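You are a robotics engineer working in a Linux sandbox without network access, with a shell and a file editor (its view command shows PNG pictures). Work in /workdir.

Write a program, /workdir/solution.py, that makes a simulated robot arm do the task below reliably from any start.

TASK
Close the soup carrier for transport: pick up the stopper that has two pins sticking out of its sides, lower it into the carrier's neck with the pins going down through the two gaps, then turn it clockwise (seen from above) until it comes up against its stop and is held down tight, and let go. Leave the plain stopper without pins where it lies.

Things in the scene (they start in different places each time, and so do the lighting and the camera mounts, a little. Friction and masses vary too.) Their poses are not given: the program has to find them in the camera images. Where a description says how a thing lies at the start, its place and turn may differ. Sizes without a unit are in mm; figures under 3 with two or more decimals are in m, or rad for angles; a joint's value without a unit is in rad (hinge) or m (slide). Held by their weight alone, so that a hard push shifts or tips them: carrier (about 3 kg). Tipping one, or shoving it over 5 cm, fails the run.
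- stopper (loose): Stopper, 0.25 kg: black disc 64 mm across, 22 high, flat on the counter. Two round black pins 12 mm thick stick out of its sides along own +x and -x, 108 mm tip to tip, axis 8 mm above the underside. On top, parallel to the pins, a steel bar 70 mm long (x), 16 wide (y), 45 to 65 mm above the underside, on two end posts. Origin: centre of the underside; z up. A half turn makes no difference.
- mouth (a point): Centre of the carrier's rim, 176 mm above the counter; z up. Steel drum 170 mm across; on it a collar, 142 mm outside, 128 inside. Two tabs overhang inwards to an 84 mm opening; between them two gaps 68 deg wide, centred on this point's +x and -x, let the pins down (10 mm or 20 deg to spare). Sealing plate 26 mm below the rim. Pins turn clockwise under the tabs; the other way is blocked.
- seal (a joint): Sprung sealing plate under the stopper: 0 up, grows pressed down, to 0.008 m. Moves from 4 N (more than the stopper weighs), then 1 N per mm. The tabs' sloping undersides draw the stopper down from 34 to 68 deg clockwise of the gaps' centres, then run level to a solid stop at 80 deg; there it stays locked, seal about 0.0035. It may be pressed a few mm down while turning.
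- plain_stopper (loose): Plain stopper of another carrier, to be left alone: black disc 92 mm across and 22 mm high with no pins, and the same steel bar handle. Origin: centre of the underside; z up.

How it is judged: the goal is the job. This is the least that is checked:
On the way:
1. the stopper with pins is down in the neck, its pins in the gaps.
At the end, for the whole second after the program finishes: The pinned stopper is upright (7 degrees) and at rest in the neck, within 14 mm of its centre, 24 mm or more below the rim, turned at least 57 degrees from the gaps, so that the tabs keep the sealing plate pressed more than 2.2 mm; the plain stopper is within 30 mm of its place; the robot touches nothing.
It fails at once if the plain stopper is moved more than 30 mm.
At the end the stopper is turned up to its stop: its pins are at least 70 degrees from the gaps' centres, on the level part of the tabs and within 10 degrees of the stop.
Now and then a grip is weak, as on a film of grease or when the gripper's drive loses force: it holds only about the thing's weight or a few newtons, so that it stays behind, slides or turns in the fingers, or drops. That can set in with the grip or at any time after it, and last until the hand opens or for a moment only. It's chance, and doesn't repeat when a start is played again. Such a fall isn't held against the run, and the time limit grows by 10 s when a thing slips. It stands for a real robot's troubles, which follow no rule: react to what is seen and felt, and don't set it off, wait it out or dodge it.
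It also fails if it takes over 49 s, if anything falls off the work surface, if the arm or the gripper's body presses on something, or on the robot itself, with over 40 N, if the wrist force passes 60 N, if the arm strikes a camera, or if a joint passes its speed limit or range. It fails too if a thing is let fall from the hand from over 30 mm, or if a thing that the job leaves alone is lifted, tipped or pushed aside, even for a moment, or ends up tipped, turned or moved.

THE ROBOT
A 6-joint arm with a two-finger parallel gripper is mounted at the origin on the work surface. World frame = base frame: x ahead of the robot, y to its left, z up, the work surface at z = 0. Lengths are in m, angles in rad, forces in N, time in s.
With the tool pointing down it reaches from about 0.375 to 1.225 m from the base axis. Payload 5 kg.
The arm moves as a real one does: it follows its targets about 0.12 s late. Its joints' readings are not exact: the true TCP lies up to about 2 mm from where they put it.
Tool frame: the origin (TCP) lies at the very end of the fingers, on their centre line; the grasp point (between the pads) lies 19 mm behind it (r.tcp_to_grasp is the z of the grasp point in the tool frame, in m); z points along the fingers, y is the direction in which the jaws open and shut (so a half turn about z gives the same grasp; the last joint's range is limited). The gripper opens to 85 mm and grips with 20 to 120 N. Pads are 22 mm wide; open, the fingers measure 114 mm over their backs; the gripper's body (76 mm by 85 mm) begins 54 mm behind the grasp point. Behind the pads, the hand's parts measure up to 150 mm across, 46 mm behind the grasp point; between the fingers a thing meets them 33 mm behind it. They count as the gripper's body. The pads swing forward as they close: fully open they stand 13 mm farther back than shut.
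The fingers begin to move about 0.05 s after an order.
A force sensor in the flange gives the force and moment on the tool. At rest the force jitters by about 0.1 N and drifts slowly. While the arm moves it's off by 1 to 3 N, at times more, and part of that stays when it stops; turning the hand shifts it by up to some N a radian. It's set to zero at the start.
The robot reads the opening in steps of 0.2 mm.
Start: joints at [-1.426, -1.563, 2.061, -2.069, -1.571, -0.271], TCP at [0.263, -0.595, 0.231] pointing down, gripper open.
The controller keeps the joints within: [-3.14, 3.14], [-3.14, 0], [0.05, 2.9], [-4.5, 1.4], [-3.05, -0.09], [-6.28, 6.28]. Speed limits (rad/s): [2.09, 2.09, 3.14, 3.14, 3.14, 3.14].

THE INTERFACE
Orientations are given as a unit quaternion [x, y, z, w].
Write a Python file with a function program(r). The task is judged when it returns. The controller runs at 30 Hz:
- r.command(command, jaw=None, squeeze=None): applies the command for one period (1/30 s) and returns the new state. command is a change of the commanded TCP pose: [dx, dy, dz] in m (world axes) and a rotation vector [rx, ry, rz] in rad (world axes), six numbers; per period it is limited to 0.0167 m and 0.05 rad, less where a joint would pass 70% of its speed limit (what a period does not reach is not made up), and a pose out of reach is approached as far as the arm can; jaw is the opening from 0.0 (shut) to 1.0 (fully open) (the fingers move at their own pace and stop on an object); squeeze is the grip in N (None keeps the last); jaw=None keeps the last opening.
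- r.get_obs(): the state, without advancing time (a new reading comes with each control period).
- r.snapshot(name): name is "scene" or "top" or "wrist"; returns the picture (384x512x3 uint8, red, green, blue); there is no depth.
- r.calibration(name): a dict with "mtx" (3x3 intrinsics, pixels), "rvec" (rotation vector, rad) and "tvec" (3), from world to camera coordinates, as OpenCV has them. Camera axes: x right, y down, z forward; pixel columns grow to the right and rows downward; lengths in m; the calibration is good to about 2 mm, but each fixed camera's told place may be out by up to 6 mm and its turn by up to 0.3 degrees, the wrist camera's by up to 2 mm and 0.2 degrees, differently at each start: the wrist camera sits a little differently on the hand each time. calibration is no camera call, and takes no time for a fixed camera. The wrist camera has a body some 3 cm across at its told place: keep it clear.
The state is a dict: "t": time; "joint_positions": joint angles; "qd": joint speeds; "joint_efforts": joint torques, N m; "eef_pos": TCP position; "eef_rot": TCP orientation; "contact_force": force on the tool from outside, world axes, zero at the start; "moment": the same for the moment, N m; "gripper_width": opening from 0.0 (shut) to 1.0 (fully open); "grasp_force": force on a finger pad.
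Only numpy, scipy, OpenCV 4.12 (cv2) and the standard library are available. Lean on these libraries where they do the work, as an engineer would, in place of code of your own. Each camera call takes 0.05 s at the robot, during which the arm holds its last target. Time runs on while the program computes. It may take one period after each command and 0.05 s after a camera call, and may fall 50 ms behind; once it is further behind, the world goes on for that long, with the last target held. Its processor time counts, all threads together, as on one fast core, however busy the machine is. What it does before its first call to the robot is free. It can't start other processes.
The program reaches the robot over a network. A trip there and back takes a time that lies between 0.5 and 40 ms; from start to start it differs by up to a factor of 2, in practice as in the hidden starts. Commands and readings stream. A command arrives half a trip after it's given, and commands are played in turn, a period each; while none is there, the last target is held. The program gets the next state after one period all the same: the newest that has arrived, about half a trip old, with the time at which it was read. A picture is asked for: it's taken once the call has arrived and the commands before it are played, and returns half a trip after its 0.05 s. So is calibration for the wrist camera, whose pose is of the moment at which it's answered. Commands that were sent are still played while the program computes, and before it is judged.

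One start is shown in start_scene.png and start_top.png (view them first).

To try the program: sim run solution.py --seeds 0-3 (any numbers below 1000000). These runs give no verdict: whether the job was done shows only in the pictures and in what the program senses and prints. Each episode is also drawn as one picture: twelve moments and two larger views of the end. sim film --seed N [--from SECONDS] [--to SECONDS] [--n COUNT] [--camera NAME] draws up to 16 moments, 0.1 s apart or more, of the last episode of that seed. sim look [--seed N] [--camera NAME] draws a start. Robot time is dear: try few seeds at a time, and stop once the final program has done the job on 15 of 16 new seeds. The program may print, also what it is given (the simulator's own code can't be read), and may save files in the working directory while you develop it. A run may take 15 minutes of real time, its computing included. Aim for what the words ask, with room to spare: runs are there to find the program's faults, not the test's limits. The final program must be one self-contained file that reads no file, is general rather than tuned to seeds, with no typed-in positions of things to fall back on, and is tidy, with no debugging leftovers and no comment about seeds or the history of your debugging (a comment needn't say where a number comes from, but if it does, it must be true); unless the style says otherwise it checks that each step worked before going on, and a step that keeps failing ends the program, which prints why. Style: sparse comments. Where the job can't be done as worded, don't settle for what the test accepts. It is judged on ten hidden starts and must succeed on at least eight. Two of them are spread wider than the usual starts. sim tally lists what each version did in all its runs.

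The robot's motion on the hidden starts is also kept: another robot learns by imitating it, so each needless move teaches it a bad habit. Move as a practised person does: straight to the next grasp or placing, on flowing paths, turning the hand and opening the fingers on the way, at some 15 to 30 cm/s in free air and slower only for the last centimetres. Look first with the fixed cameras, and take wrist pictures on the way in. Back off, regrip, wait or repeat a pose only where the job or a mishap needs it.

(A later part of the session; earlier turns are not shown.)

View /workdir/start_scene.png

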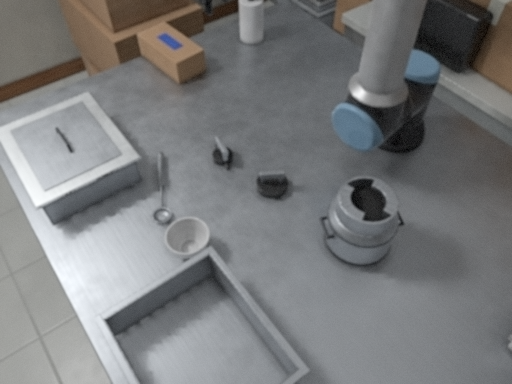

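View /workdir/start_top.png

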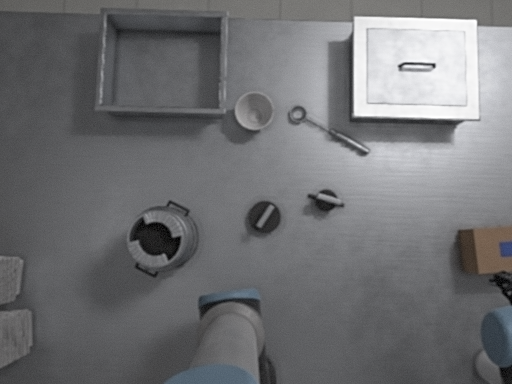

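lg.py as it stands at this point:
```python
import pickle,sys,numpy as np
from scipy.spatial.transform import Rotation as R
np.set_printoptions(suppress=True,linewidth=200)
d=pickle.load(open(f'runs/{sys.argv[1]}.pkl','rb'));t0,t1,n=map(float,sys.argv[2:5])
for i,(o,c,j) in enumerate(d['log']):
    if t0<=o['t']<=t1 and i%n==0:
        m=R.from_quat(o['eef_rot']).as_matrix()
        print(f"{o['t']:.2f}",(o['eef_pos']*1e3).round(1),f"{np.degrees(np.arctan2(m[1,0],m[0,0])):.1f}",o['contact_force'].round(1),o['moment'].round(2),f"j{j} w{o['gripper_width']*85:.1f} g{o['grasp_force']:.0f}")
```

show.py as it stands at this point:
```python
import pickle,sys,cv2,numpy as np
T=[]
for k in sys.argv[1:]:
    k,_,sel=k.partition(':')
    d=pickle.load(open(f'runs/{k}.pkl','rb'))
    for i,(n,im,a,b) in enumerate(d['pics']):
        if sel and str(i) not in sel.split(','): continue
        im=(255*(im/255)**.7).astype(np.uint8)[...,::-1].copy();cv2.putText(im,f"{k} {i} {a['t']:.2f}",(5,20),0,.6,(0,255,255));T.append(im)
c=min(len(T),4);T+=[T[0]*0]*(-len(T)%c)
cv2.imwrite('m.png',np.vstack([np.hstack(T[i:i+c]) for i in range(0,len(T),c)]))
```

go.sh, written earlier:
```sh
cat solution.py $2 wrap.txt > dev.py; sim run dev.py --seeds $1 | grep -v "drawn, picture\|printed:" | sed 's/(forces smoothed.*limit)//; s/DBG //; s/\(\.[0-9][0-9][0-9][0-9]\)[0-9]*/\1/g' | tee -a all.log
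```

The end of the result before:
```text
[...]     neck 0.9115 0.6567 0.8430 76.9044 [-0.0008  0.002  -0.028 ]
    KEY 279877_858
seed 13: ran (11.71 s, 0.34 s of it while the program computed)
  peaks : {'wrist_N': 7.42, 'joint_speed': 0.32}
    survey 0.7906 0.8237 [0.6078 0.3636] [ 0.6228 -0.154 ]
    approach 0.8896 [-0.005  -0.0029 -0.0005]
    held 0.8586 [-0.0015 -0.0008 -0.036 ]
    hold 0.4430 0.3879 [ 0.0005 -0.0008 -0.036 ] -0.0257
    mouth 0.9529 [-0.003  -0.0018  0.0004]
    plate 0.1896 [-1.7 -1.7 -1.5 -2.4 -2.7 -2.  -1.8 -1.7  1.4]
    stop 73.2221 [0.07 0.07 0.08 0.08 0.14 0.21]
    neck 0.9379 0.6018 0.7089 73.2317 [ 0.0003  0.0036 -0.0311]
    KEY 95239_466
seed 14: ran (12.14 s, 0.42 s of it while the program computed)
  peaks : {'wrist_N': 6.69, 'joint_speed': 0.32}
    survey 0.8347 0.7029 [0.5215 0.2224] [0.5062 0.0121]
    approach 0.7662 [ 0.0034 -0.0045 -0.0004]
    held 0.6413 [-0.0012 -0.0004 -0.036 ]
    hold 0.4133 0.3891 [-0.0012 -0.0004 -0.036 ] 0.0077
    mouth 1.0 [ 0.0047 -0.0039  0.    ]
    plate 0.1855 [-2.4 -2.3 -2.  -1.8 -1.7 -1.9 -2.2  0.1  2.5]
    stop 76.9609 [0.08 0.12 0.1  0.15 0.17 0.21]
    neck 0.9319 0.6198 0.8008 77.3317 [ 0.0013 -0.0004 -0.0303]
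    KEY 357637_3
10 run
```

```bash
cd /workdir; python3 lg.py 72015_89 6.4 9.6 2; echo; python3 lg.py 95239_466 6.6 10 3;  python3 show.py 72015_89:1,2,3,4 95239_466:1,2,3,4 183607_58:1,2,3,4 492594_252:1,2,3,4
```

View /workdir/m.png

```text
6.43 [568.4 260.1 246.8] -125.6 [-1.4  0.6 -2.8] [ 0.37  0.04 -0.02] j0 w15.3 g33
6.50 [567.7 264.6 246.8] -126.1 [-0.2 -0.9 -2.2] [ 0.06 -0.02 -0.04] j0 w15.3 g33
6.57 [566.9 268.1 246.8] -126.5 [-1.3 -0.4 -2.5] [ 0.13 -0.06 -0.01] j0 w15.3 g33
6.63 [565.6 270.  246.2] -126.5 [-1.1 -0.3 -1.4] [ 0.14 -0.05 -0.04] j0 w15.3 g33
6.70 [563.8 270.5 243.8] -126.2 [-0.8 -1.5 -1.8] [ 0.06 -0.02 -0.02] j0 w15.3 g33
6.77 [561.9 270.3 239.7] -125.9 [-1.5 -1.6 -1.8] [ 0.01  0.02 -0.02] j0 w15.3 g33
6.83 [560.7 270.1 234.9] -125.7 [-1.6 -1.4 -2. ] [ 0.02  0.02 -0.03] j0 w15.3 g33
6.90 [560.1 270.  229.9] -125.6 [-1.2 -1.3 -1.9] [ 0.03 -0.01 -0.03] j0 w15.3 g33
6.97 [560.  270.  224.9] -125.6 [-1.4 -1.4 -2. ] [ 0.02 -0.03 -0.02] j0 w15.3 g33
7.03 [559.9 270.  219.9] -125.6 [-1.5 -1.7 -2.5] [ 0.02 -0.02 -0.02] j0 w15.3 g33
7.10 [559.9 270.  214.8] -125.6 [-1.2 -1.8 -2.5] [ 0.02 -0.03 -0.02] j0 w15.3 g33
7.17 [559.9 270.  209.8] -125.6 [-1.3 -1.6 -2.2] [ 0.01 -0.02 -0.03] j0 w15.3 g33
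7.23 [559.9 270.  204.7] -125.6 [-1.6 -1.4 -2.3] [ 0.02 -0.02 -0.02] j0 w15.3 g33
7.30 [559.9 269.9 199.3] -125.6 [-1.5 -1.6 -2.2] [ 0.02 -0.05 -0.02] j0 w15.3 g33
7.37 [559.8 269.9 194.5] -125.6 [-1.6 -2.8 -3.3] [ 0.02 -0.02 -0.04] j0 w15.3 g33
7.43 [559.7 269.9 191.5] -125.6 [-1.5 -1.5 -2.4] [ 0.02 -0.05 -0.03] j0 w15.3 g33
7.50 [559.8 269.9 189.7] -125.6 [-1.6 -1.8 -2.6] [ 0.01 -0.03 -0.03] j0 w15.3 g33
7.57 [559.8 269.9 188.2] -125.6 [-1.4 -1.4 -2. ] [ 0.01 -0.03 -0.03] j0 w15.3 g33
7.63 [559.9 270.  186.9] -125.6 [-1.7 -1.2 -2.4] [ 0.02 -0.03 -0.02] j0 w15.3 g33
7.70 [559.9 270.  185.6] -125.6 [-3.7 -1.9  2.1] [-0.08  0.61 -0.03] j0 w15.3 g33
7.77 [559.9 270.  184.5] -125.6 [-4.  -1.4  3. ] [-0.05  0.7  -0.02] j0 w15.3 g33
7.83 [560.  270.  183.5] -125.6 [-3.8 -0.1  3.2] [ 0.3   0.72 -0.02] j0 w15.5 g33
7.90 [560.1 270.1 182.5] -126.0 [-3.   0.3  3.4] [0.39 0.41 0.02] j0 w15.5 g33
7.97 [560.1 270.1 181.8] -127.0 [-1.6 -0.6  3.5] [ 0.26 -0.04  0.01] j0 w15.5 g33
8.03 [560.3 270.1 181.6] -128.8 [-0.8 -1.4  3.4] [ 0.1  -0.31  0.05] j0 w15.5 g33
8.10 [560.4 270.  181.6] -131.5 [-1.1 -1.6  3.4] [ 0.04 -0.32  0.03] j0 w15.5 g33
8.17 [560.4 270.  181.6] -134.9 [-1.5 -1.3  3.9] [ 0.03 -0.25  0.04] j0 w15.5 g33
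8.23 [560.4 270.  181.5] -138.5 [-0.7 -1.4  3.1] [ 0.01 -0.21  0.04] j0 w15.5 g33
8.30 [560.3 270.  181.5] -142.3 [-1.4 -1.5  3.5] [ 0.   -0.17  0.02] j0 w15.5 g33
8.37 [560.3 270.  181.5] -146.1 [-1.9 -1.6  3.4] [-0.   -0.15  0.03] j0 w15.5 g33
8.43 [560.3 270.1 181.5] -149.9 [-2.2 -1.7  3.1] [ 0.02 -0.12  0.02] j0 w15.5 g33
8.50 [560.3 270.  181.5] -153.8 [-2.8 -1.   4.1] [-0.01 -0.11  0.04] j0 w15.5 g33
8.57 [560.3 270.  181.5] -157.6 [-2.6 -1.4  3.5] [-0.   -0.08  0.04] j0 w15.5 g33
8.63 [560.3 270.  181.5] -161.4 [-3.  -0.6  3.4] [-0.02 -0.07  0.02] j0 w15.5 g33
8.70 [560.3 270.  181.5] -165.3 [-3.2 -0.8  3.4] [-0.02 -0.06  0.02] j0 w15.5 g33
8.77 [560.3 270.  181.5] -169.1 [-3.3 -0.8  3.8] [ 0.   -0.04  0.03] j0 w15.5 g33
8.83 [560.3 270.  181.5] -172.9 [-3.2 -1.5  3.4] [-0.01 -0.06  0.03] j0 w15.5 g33
8.90 [560.3 270.  181.5] -176.8 [-2.1 -0.9  3.6] [ 0.01 -0.03  0.02] j0 w15.5 g33
8.97 [560.3 270.  181.5] 179.4 [-3.4 -0.9  2.9] [ 0.02 -0.04  0.02] j0 w15.5 g33
9.03 [560.3 270.  181.5] 175.5 [-3.7 -0.9  2.6] [ 0.01 -0.03  0.01] j0 w15.5 g33
9.10 [560.2 270.  181.4] 171.8 [-2.7  0.7 -2.8] [ 0.44 -0.38  0.14] j0 w15.5 g32
9.17 [560.  270.  181.1] 168.5 [-2.6  1.4 -2.1] [ 0.45 -0.28  0.15] j0 w15.5 g32
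9.23 [560.  270.1 181.1] 168.3 [-3.1  0.2 -1.3] [ 0.33 -0.07 -0.12] j0.55 w15.5 g32
9.30 [560.1 270.  181.3] 170.2 [-3.6 -1.   0.1] [ 0.01 -0.05 -0.05] j0.55 w18.9 g0
9.37 [560.2 270.  181.4] 171.2 [-3.2 -0.7 -0.1] [ 0.03 -0.06 -0.05] j0.55 w28.7 g0
9.43 [560.2 270.  181.4] 171.6 [-3.7 -1.   0.1] [ 0.01 -0.03 -0.07] j0.55 w38.6 g0
9.50 [560.2 270.  181.5] 171.7 [-3.6 -1.1 -0.3] [ 0.01 -0.04 -0.05] j0.55 w46.4 g0
9.57 [560.1 270.  182.1] 171.7 [-3.2 -1.3 -0.5] [ 0.03 -0.04 -0.05] j0.55 w46.8 g0

6.61 [607.7 358.1 246.7] 22.8 [ 1.8 -2.  -2.8] [ 0.05 -0.03  0.08] j0 w14.7 g66
6.71 [607.3 362.1 246.2] 23.5 [ 1.3 -1.7 -1.7] [ 0.11 -0.04  0.08] j0 w14.7 g66
6.81 [606.7 363.1 241.9] 24.0 [ 2.  -2.3 -1.4] [0.03 0.   0.09] j0 w14.7 g66
6.91 [606.  363.1 234.8] 24.2 [ 1.3 -1.8 -2.1] [0.01 0.01 0.08] j0 w14.7 g66
7.01 [605.8 363.1 227.3] 24.2 [ 2.6 -2.7 -2.2] [ 0.01 -0.    0.07] j0 w14.7 g66
7.11 [605.8 363.1 219.8] 24.2 [ 2.2 -2.  -2. ] [-0.   -0.03  0.08] j0 w14.7 g66
7.21 [605.8 363.1 212.3] 24.2 [ 2.  -2.  -1.9] [-0.   -0.01  0.06] j0 w14.7 g66
7.31 [605.8 363.1 204.7] 24.2 [ 2.  -2.  -1.7] [ 0.   -0.01  0.08] j0 w14.7 g66
7.41 [605.8 363.1 196.7] 24.2 [ 1.6 -2.2 -2.4] [ 0.03 -0.02  0.07] j0 w14.7 g66
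7.51 [605.6 363.  191.4] 24.2 [ 1.7 -1.8 -1.8] [ 0.01 -0.    0.08] j0 w14.7 g66
7.61 [605.8 363.1 189. ] 24.2 [-0.1 -2.3  2.5] [-0.14  0.6   0.05] j0 w14.7 g66
7.71 [605.9 363.1 187.4] 24.2 [-0.6 -1.9  4. ] [-0.23  0.82  0.03] j0 w14.7 g67
7.81 [606.  363.2 186. ] 23.8 [ 1.  -1.7  5.4] [-0.22  0.37  0.1 ] j0 w14.7 g67
7.91 [606.2 363.2 185.2] 22.0 [ 2.1 -3.   6. ] [-0.34 -0.01  0.13] j0 w14.7 g67
8.01 [606.3 363.2 185.1] 18.3 [ 2.3 -3.   5.8] [-0.39 -0.06  0.16] j0 w14.7 g67
8.11 [606.3 363.2 185.1] 13.1 [ 1.4 -2.8  6. ] [-0.35  0.04  0.15] j0 w14.7 g67
8.21 [606.3 363.2 185.1] 7.5 [ 1.4 -2.7  6.2] [-0.29  0.1   0.14] j0 w14.7 g67
8.31 [606.3 363.2 185.1] 1.8 [ 1.3 -2.   6.2] [-0.23  0.15  0.12] j0 w14.7 g67
8.41 [606.3 363.2 185.1] -4.0 [ 1.  -1.8  5.7] [-0.17  0.18  0.13] j0 w14.7 g67
8.51 [606.3 363.2 185.1] -9.7 [ 0.2 -1.9  5.9] [-0.12  0.23  0.1 ] j0 w14.7 g67
8.61 [606.3 363.2 185.1] -15.5 [-0.1 -1.7  5.7] [-0.06  0.26  0.12] j0 w14.7 g67
8.71 [606.3 363.3 185.1] -21.2 [-0.7 -1.9  6.7] [-0.02  0.32  0.09] j0 w14.7 g67
8.81 [606.2 363.3 185.1] -27.0 [-1.2 -0.9  5.7] [0.03 0.36 0.1 ] j0 w14.7 g67
8.91 [606.2 363.3 185.1] -32.8 [-1.5 -0.8  6.7] [0.1  0.4  0.07] j0 w14.7 g67
9.01 [606.2 363.3 185. ] -38.4 [-0.7 -0.9  6.3] [0.19 0.44 0.07] j0 w14.7 g67
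9.11 [606.2 363.3 185.1] -43.4 [-1.7 -0.9  6.3] [0.26 0.46 0.09] j0 w14.7 g67
9.21 [606.2 363.3 185.1] -46.8 [-1.1 -0.3  6.2] [0.29 0.45 0.07] j0 w14.7 g67
9.31 [606.2 363.3 185.1] -48.6 [-2.4 -0.5  6.3] [0.18 0.65 0.14] j0 w14.7 g67
9.41 [606.  363.3 185. ] -49.5 [-3.9 -1.6  6.4] [-0.22  1.2   0.29] j0.55 w14.7 g67
9.51 [606.1 363.3 185. ] -49.2 [ 0.3 -0.4  0.2] [ 0.01 -0.   -0.01] j0.55 w23.1 g0
9.61 [606.2 363.3 185. ] -49.0 [ 0.4 -0.3  0.4] [0.03 0.01 0.01] j0.55 w37.8 g0
9.71 [606.1 363.3 185.2] -49.0 [ 0.5 -0.5  0.2] [ 0.03 -0.02  0.  ] j0.55 w46.8 g0
9.81 [606.  363.2 188.5] -49.0 [-0.4 -0.6 -0.8] [ 0.01 -0.01 -0.01] j0.55 w46.8 g0
9.91 [605.9 363.2 198.4] -49.0 [ 0.6 -0.3 -2. ] [-0.01 -0.02  0.  ] j0.55 w46.8 g0
```

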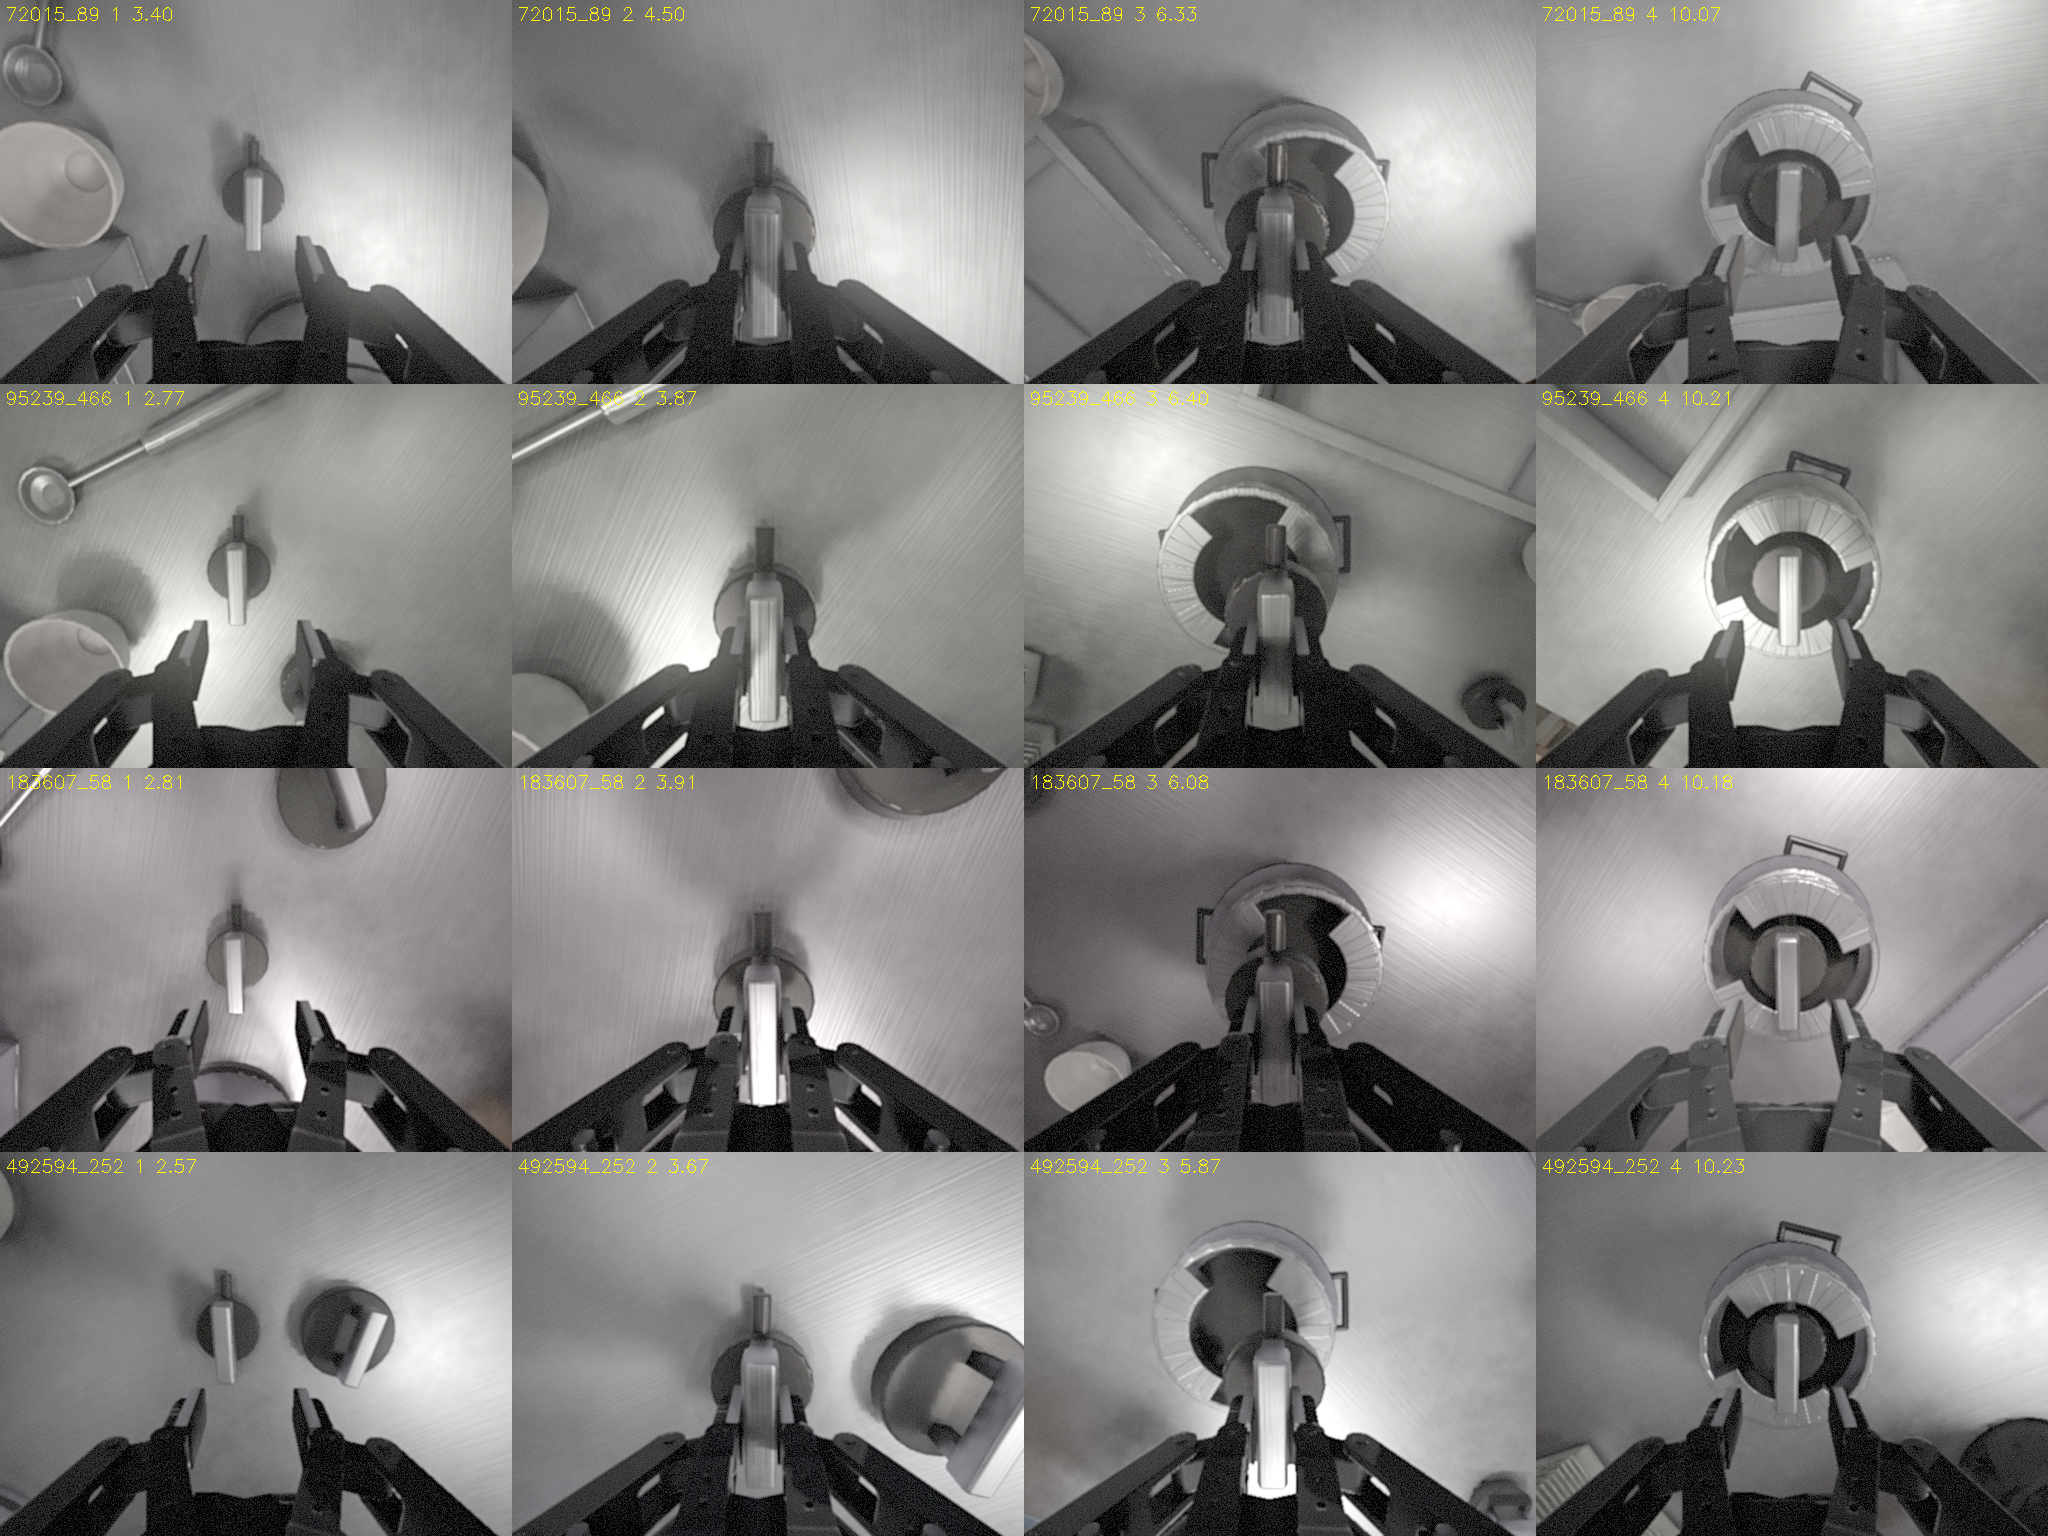

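```bash
cd /workdir; cat > gf.py <<'E'
import pickle,glob,sys
for k in (sorted(glob.glob('runs/*.pkl')) if len(sys.argv)<2 else [f'runs/{a}.pkl' for a in sys.argv[1:]]):
    d=pickle.load(open(k,'rb'));s='';last=None
    for o,c,j in d['log']:
        g,w=o['grasp_force'],o['gripper_width']*85
        if j==0 and w<20 and (last is None or abs(g-last[0])>2 or abs(w-last[1])>.15): s+=f" {o['t']:.2f}:g{g:.0f}w{w:.1f}z{o['eef_pos'][2]*1e3:.0f}";last=g,w
    print(k,s)
E
python3 gf.py; python3 lg.py 95239_466 3.7 4.6 1
```

```text
runs/175932_540.pkl  3.39:g0w18.5z36 3.42:g61w14.9z36
runs/183607_58.pkl  3.88:g0w18.5z36 3.91:g58w14.9z36
runs/20347_11.pkl  3.80:g0w17.3z36 3.83:g59w14.9z36
runs/279877_858.pkl  3.78:g0w17.3z36 3.82:g58w14.9z36
runs/357637_3.pkl  4.22:g0w18.5z36 4.26:g59w14.9z36
runs/371269_201.pkl  3.85:g0w18.5z36 3.88:g59w14.9z36
runs/438370_49.pkl  3.19:g0w18.5z36 3.23:g59w14.9z36
runs/492594_252.pkl  3.63:g1w18.5z36 3.67:g58w14.9z36 6.43:g30w15.5z230 6.47:g18w15.7z227 6.50:g15w15.7z225 6.53:g65w14.7z222
runs/72015_89.pkl  4.47:g0w18.5z36 4.50:g59w14.9z36 4.80:g42w15.3z40 4.83:g36w15.3z42 4.87:g34w15.3z46 7.83:g33w15.5z184
runs/95239_466.pkl  3.83:g3w18.7z36 3.87:g59w14.9z36 4.20:g45w15.3z42 4.23:g23w15.5z46 4.27:g65w14.7z50 9.38:g67w14.7z185
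3.70 [ 617.5 -156.8   37.1] -59.2 [-0.1 -0.2 -0.9] [ 0.02 -0.   -0.01] j0 w38.4 g0
3.73 [ 617.5 -156.8   36.5] -59.2 [ 0.1 -0.   0.2] [ 0.01 -0.01 -0.01] j0 w33.6 g0
3.77 [ 617.6 -156.8   36.2] -59.2 [0.2 0.4 0.4] [ 0.02  0.   -0.  ] j0 w28.7 g0
3.80 [ 617.6 -156.8   36.1] -59.2 [ 0.2 -0.1  0.5] [ 0.02 -0.01 -0.  ] j0 w23.5 g0
3.83 [ 617.7 -156.8   36. ] -59.2 [3.4 2.3 3.4] [ 0.76 -1.18 -0.01] j0 w18.7 g3
3.87 [ 617.8 -156.9   36.1] -59.2 [ 0.5 -0.9  0.3] [-0.09 -0.18 -0.01] j0 w14.9 g59
3.97 [ 617.9 -157.    36.2] -59.2 [-0.4 -0.2  3.4] [-0.01  0.16  0.01] j0 w14.9 g59
4.00 [ 617.9 -157.    36.2] -59.2 [-0.6 -0.5  2.9] [-0.03  0.06  0.02] j0 w14.9 g59
4.03 [ 617.9 -157.    36.2] -59.2 [ 0.3 -0.6 -0.3] [-0.03 -0.15 -0.02] j0 w14.9 g59
4.07 [ 617.7 -156.9   36.3] -59.2 [-0.  -0.2 -3. ] [ 0.02 -0.01 -0.01] j0 w14.9 g59
4.10 [ 617.6 -156.8   36.7] -59.2 [ 0.3 -0.1 -3.6] [0.   0.01 0.01] j0 w14.9 g59
4.13 [ 617.4 -156.7   37.7] -59.2 [ 0.3 -0.  -4.2] [ 0.05 -0.05 -0.01] j0 w14.9 g59
4.17 [ 617.4 -156.7   39.5] -59.2 [ 0.4  0.2 -4.7] [-0.01 -0.01  0.02] j0 w14.9 g59
4.20 [ 617.3 -156.7   42.2] -59.2 [-0.1  0.5 -5. ] [-0.01 -0.02  0.  ] j0 w15.3 g45
4.23 [ 617.3 -156.6   45.7] -59.2 [-0.   0.1 -3.5] [ 0.01 -0.    0.  ] j0 w15.5 g23
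4.27 [ 617.3 -156.6   50.2] -59.2 [ 0.9 -1.  -6.7] [-0.14 -0.12 -0.01] j0 w14.7 g65
4.30 [ 617.3 -156.5   55.6] -59.2 [ 0.4 -0.6 -4.1] [-0.03 -0.03 -0.01] j0 w14.7 g66
4.33 [ 617.4 -156.4   61.6] -59.2 [ 0.2 -0.1 -3.7] [-0.1  -0.02 -0.01] j0 w14.7 g66
4.37 [ 617.5 -156.    68.1] -59.1 [-0.6 -0.9 -3.4] [-0.13 -0.02 -0.  ] j0 w14.7 g66
4.40 [ 617.5 -155.1   74.9] -59.0 [ 0.4 -1.8 -3.1] [-0.19 -0.02 -0.01] j0 w14.7 g66
4.43 [ 617.6 -153.5   82. ] -58.7 [ 0.7 -2.5 -2.2] [-0.22 -0.04 -0.01] j0 w14.7 g66
4.47 [ 617.6 -151.2   89. ] -58.3 [-0.2 -2.7 -2.4] [-0.25 -0.01 -0.01] j0 w14.7 g66
4.50 [ 617.6 -147.9   96.1] -57.8 [ 0.6 -2.4 -2.9] [-0.26 -0.02 -0.  ] j0 w14.7 g66
4.53 [ 617.6 -143.7  103.3] -57.1 [ 0.2 -2.  -2.7] [-0.26 -0.02  0.01] j0 w14.7 g66
4.57 [ 617.5 -138.4  110.4] -56.3 [ 0.3 -2.4 -1.5] [-0.26 -0.03 -0.02] j0 w14.7 g66
4.60 [ 617.4 -132.3  117.5] -55.3 [ 0.  -2.5 -2.5] [-0.23 -0.02  0.01] j0 w14.7 g66
```

```bash
cd /workdir; cat > drop.txt <<'E'

_orig=program
def program(r):
    k=int(abs(r.calibration('top')['tvec'][0])*1e7)
    when=[0.9,1.3,1.7,2.0][k%4]
    class P:
        t0=None
        def __getattr__(s,n): return getattr(r,n)
        def command(s,c,jaw=None,squeeze=None):
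            o=r.get_obs()
            if s.t0 is None and o['grasp_force']>30: s.t0=o['t'];print('drop at',when)
            if s.t0 and when<o['t']-s.t0<when+.2: jaw=.2
            return r.command(c,jaw=jaw,squeeze=squeeze)
    _orig(P())
E
sh go.sh 0-1 drop.txt
```

```text
seed 0: ran (7.07 s, 0.36 s of it while the program computed)
  peaks : {'wrist_N': 4.4, 'joint_speed': 0.26}
    survey 0.7892 0.8357 [0.4277 0.204 ] [ 0.5971 -0.392 ]
    approach 0.8831 [-0.0034 -0.0006 -0.0005]
    held 0.7391 [-0.0006 -0.0004 -0.036 ]
    drop at 0.9
    MISHAP 4.5667 the bar is no longer square between the pads
    KEY 246384_628
seed 1: ran (5.82 s, 0.33 s of it while the program computed)
  peaks : {'wrist_N': 6.82, 'joint_speed': 0.2}
    survey 0.8357 0.7817 [0.5163 0.2084] [ 0.5701 -0.3801]
    approach 0.8954 [ 0.006  -0.0097 -0.0006]
    drop at 2.0
    MISHAP 3.25 the hand ran into something
    KEY 31787_155
2 run
```

```bash
cd /workdir; python3 lg.py 31787_155 2.2 3.5 1; python3 show.py 246384_628:3,4,7,8 31787_155:1,2,6,7
```

View /workdir/m.png

```text
2.22 [ 563.4 -384.9  141.1] -23.1 [ 2.9  2.7 -1.5] [ 0.14 -0.21  0.04] j0.55 w46.8 g0
2.25 [ 564.9 -383.5  138.9] -22.8 [ 1.9  2.9 -0.2] [ 0.12 -0.04  0.04] j0.55 w46.8 g0
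2.28 [ 566.3 -382.7  136.9] -22.6 [1.8 2.6 2. ] [ 0.05 -0.03  0.04] j0.55 w46.8 g0
2.32 [ 567.6 -382.2  134.1] -22.5 [1.9 2.9 2.1] [ 0.06 -0.04  0.04] j0.55 w46.8 g0
2.35 [ 568.8 -381.9  130.3] -22.3 [1.5 2.9 1.4] [ 0.09 -0.04  0.03] j0.55 w46.8 g0
2.38 [ 569.9 -382.   125.9] -22.1 [1.6 3.2 1.1] [ 0.11 -0.03  0.06] j0.55 w46.8 g0
2.42 [ 570.8 -382.5  121.2] -22.0 [1.3 2.3 1.2] [ 0.08 -0.02  0.05] j0.55 w46.8 g0
2.45 [ 571.8 -383.4  116.3] -21.9 [1.2 2.2 0.7] [ 0.06 -0.02  0.04] j0.55 w46.8 g0
2.48 [ 572.7 -384.5  111.3] -21.7 [ 1.6  2.8 -0.1] [ 0.02 -0.02  0.04] j0.55 w46.8 g0
2.52 [ 573.5 -385.8  106.2] -21.6 [1.  2.3 1.3] [-0.01 -0.03  0.03] j0.55 w46.8 g0
2.55 [ 574.3 -387.1  101.1] -21.5 [1.5 2.3 0.1] [-0.04 -0.05  0.05] j0.55 w46.8 g0
2.58 [ 575. -388.   96.] -21.4 [1.6 2.7 0.5] [-0.03 -0.05  0.05] j0.55 w46.8 g0
2.62 [ 575.5 -388.8   90.9] -21.4 [2.1 2.2 1.5] [-0.05 -0.05  0.05] j0.55 w46.8 g0
2.65 [ 575.8 -389.2   85.7] -21.3 [1.6 2.4 1.1] [-0.03 -0.06  0.05] j0.55 w46.8 g0
2.68 [ 576.  -389.5   80.6] -21.3 [1.7 1.5 0.9] [-0.01 -0.03  0.02] j0.55 w46.8 g0
2.72 [ 576.1 -389.7   75.5] -21.3 [1.6 1.8 0.7] [ 0.   -0.02  0.05] j0.55 w46.8 g0
2.75 [ 576.1 -389.7   70.4] -21.3 [1.6 1.9 1.2] [-0.   -0.02  0.05] j0.55 w46.8 g0
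2.78 [ 576.2 -389.8   65.3] -21.3 [1.4 2.7 1.6] [ 0.01 -0.03  0.05] j0.55 w46.8 g0
2.82 [ 576.2 -389.8   60.2] -21.2 [0.8 1.8 1.1] [-0.   -0.02  0.05] j0.55 w46.8 g0
2.85 [ 576.1 -389.8   55.2] -21.2 [1.9 2.1 0.4] [ 0.01 -0.03  0.04] j0.55 w46.8 g0
2.88 [ 576.1 -389.7   50.5] -21.2 [0.7 2.6 0. ] [ 0.   -0.03  0.04] j0.55 w46.8 g0
2.92 [ 576.1 -389.7   46.4] -21.2 [ 1.   2.1 -0.5] [ 0.01 -0.01  0.04] j0.55 w46.8 g0
2.95 [ 576.  -389.6   42.9] -21.2 [ 0.7  2.1 -0.7] [ 0.01 -0.02  0.05] j0 w46.8 g0
2.98 [ 575.9 -389.6   40.2] -21.2 [ 0.8  2.4 -0.9] [-0.   -0.02  0.05] j0 w46.8 g0
3.02 [ 575.9 -389.5   38.4] -21.2 [ 1.5  2.4 -0.8] [ 0.01 -0.01  0.05] j0 w44.4 g0
3.05 [ 575.9 -389.5   37.2] -21.2 [ 1.4  2.  -0.4] [ 0.01 -0.04  0.05] j0 w39.6 g0
3.08 [ 575.9 -389.6   36.6] -21.2 [ 1.6  2.1 -0.1] [ 0.01 -0.03  0.07] j0 w34.8 g0
3.12 [ 576.  -389.6   36.3] -21.2 [1.6 2.4 0.3] [ 0.   -0.02  0.04] j0 w29.9 g0
3.15 [ 576.  -389.6   36.1] -21.2 [1.6 2.4 0.5] [ 0.01 -0.03  0.06] j0 w24.9 g0
3.18 [ 576.  -389.7   36. ] -21.2 [1.4 2.7 0.4] [-0.01 -0.02  0.05] j0 w19.9 g0
3.22 [ 576.1 -389.7   36. ] -21.2 [-0.6 11.5 26.6] [2.16 0.65 0.05] j0 w15.1 g45
3.25 [ 576.3 -389.9   36.2] -21.2 [2.2 3.3 3.2] [ 0.15 -0.16  0.04] j0 w14.9 g60
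3.37 [ 576.2 -389.9   36.2] -21.2 [1.9 2.8 2.6] [ 0.06 -0.15  0.05] j0 w14.9 g60
3.40 [ 576.2 -389.9   36.2] -21.2 [2.  2.9 2.7] [ 0.05 -0.16  0.06] j0 w14.9 g60
3.43 [ 576.2 -389.9   36.2] -21.2 [1.7 2.8 2.2] [ 0.04 -0.18  0.04] j0 w14.9 g60
3.47 [ 576.2 -389.8   36.2] -21.2 [2.2 2.7 2.2] [ 0.06 -0.18  0.05] j0 w14.9 g60
3.50 [ 576.2 -389.9   36.2] -21.2 [2.1 3.1 2. ] [ 0.05 -0.2   0.04] j0 w14.9 g60
```

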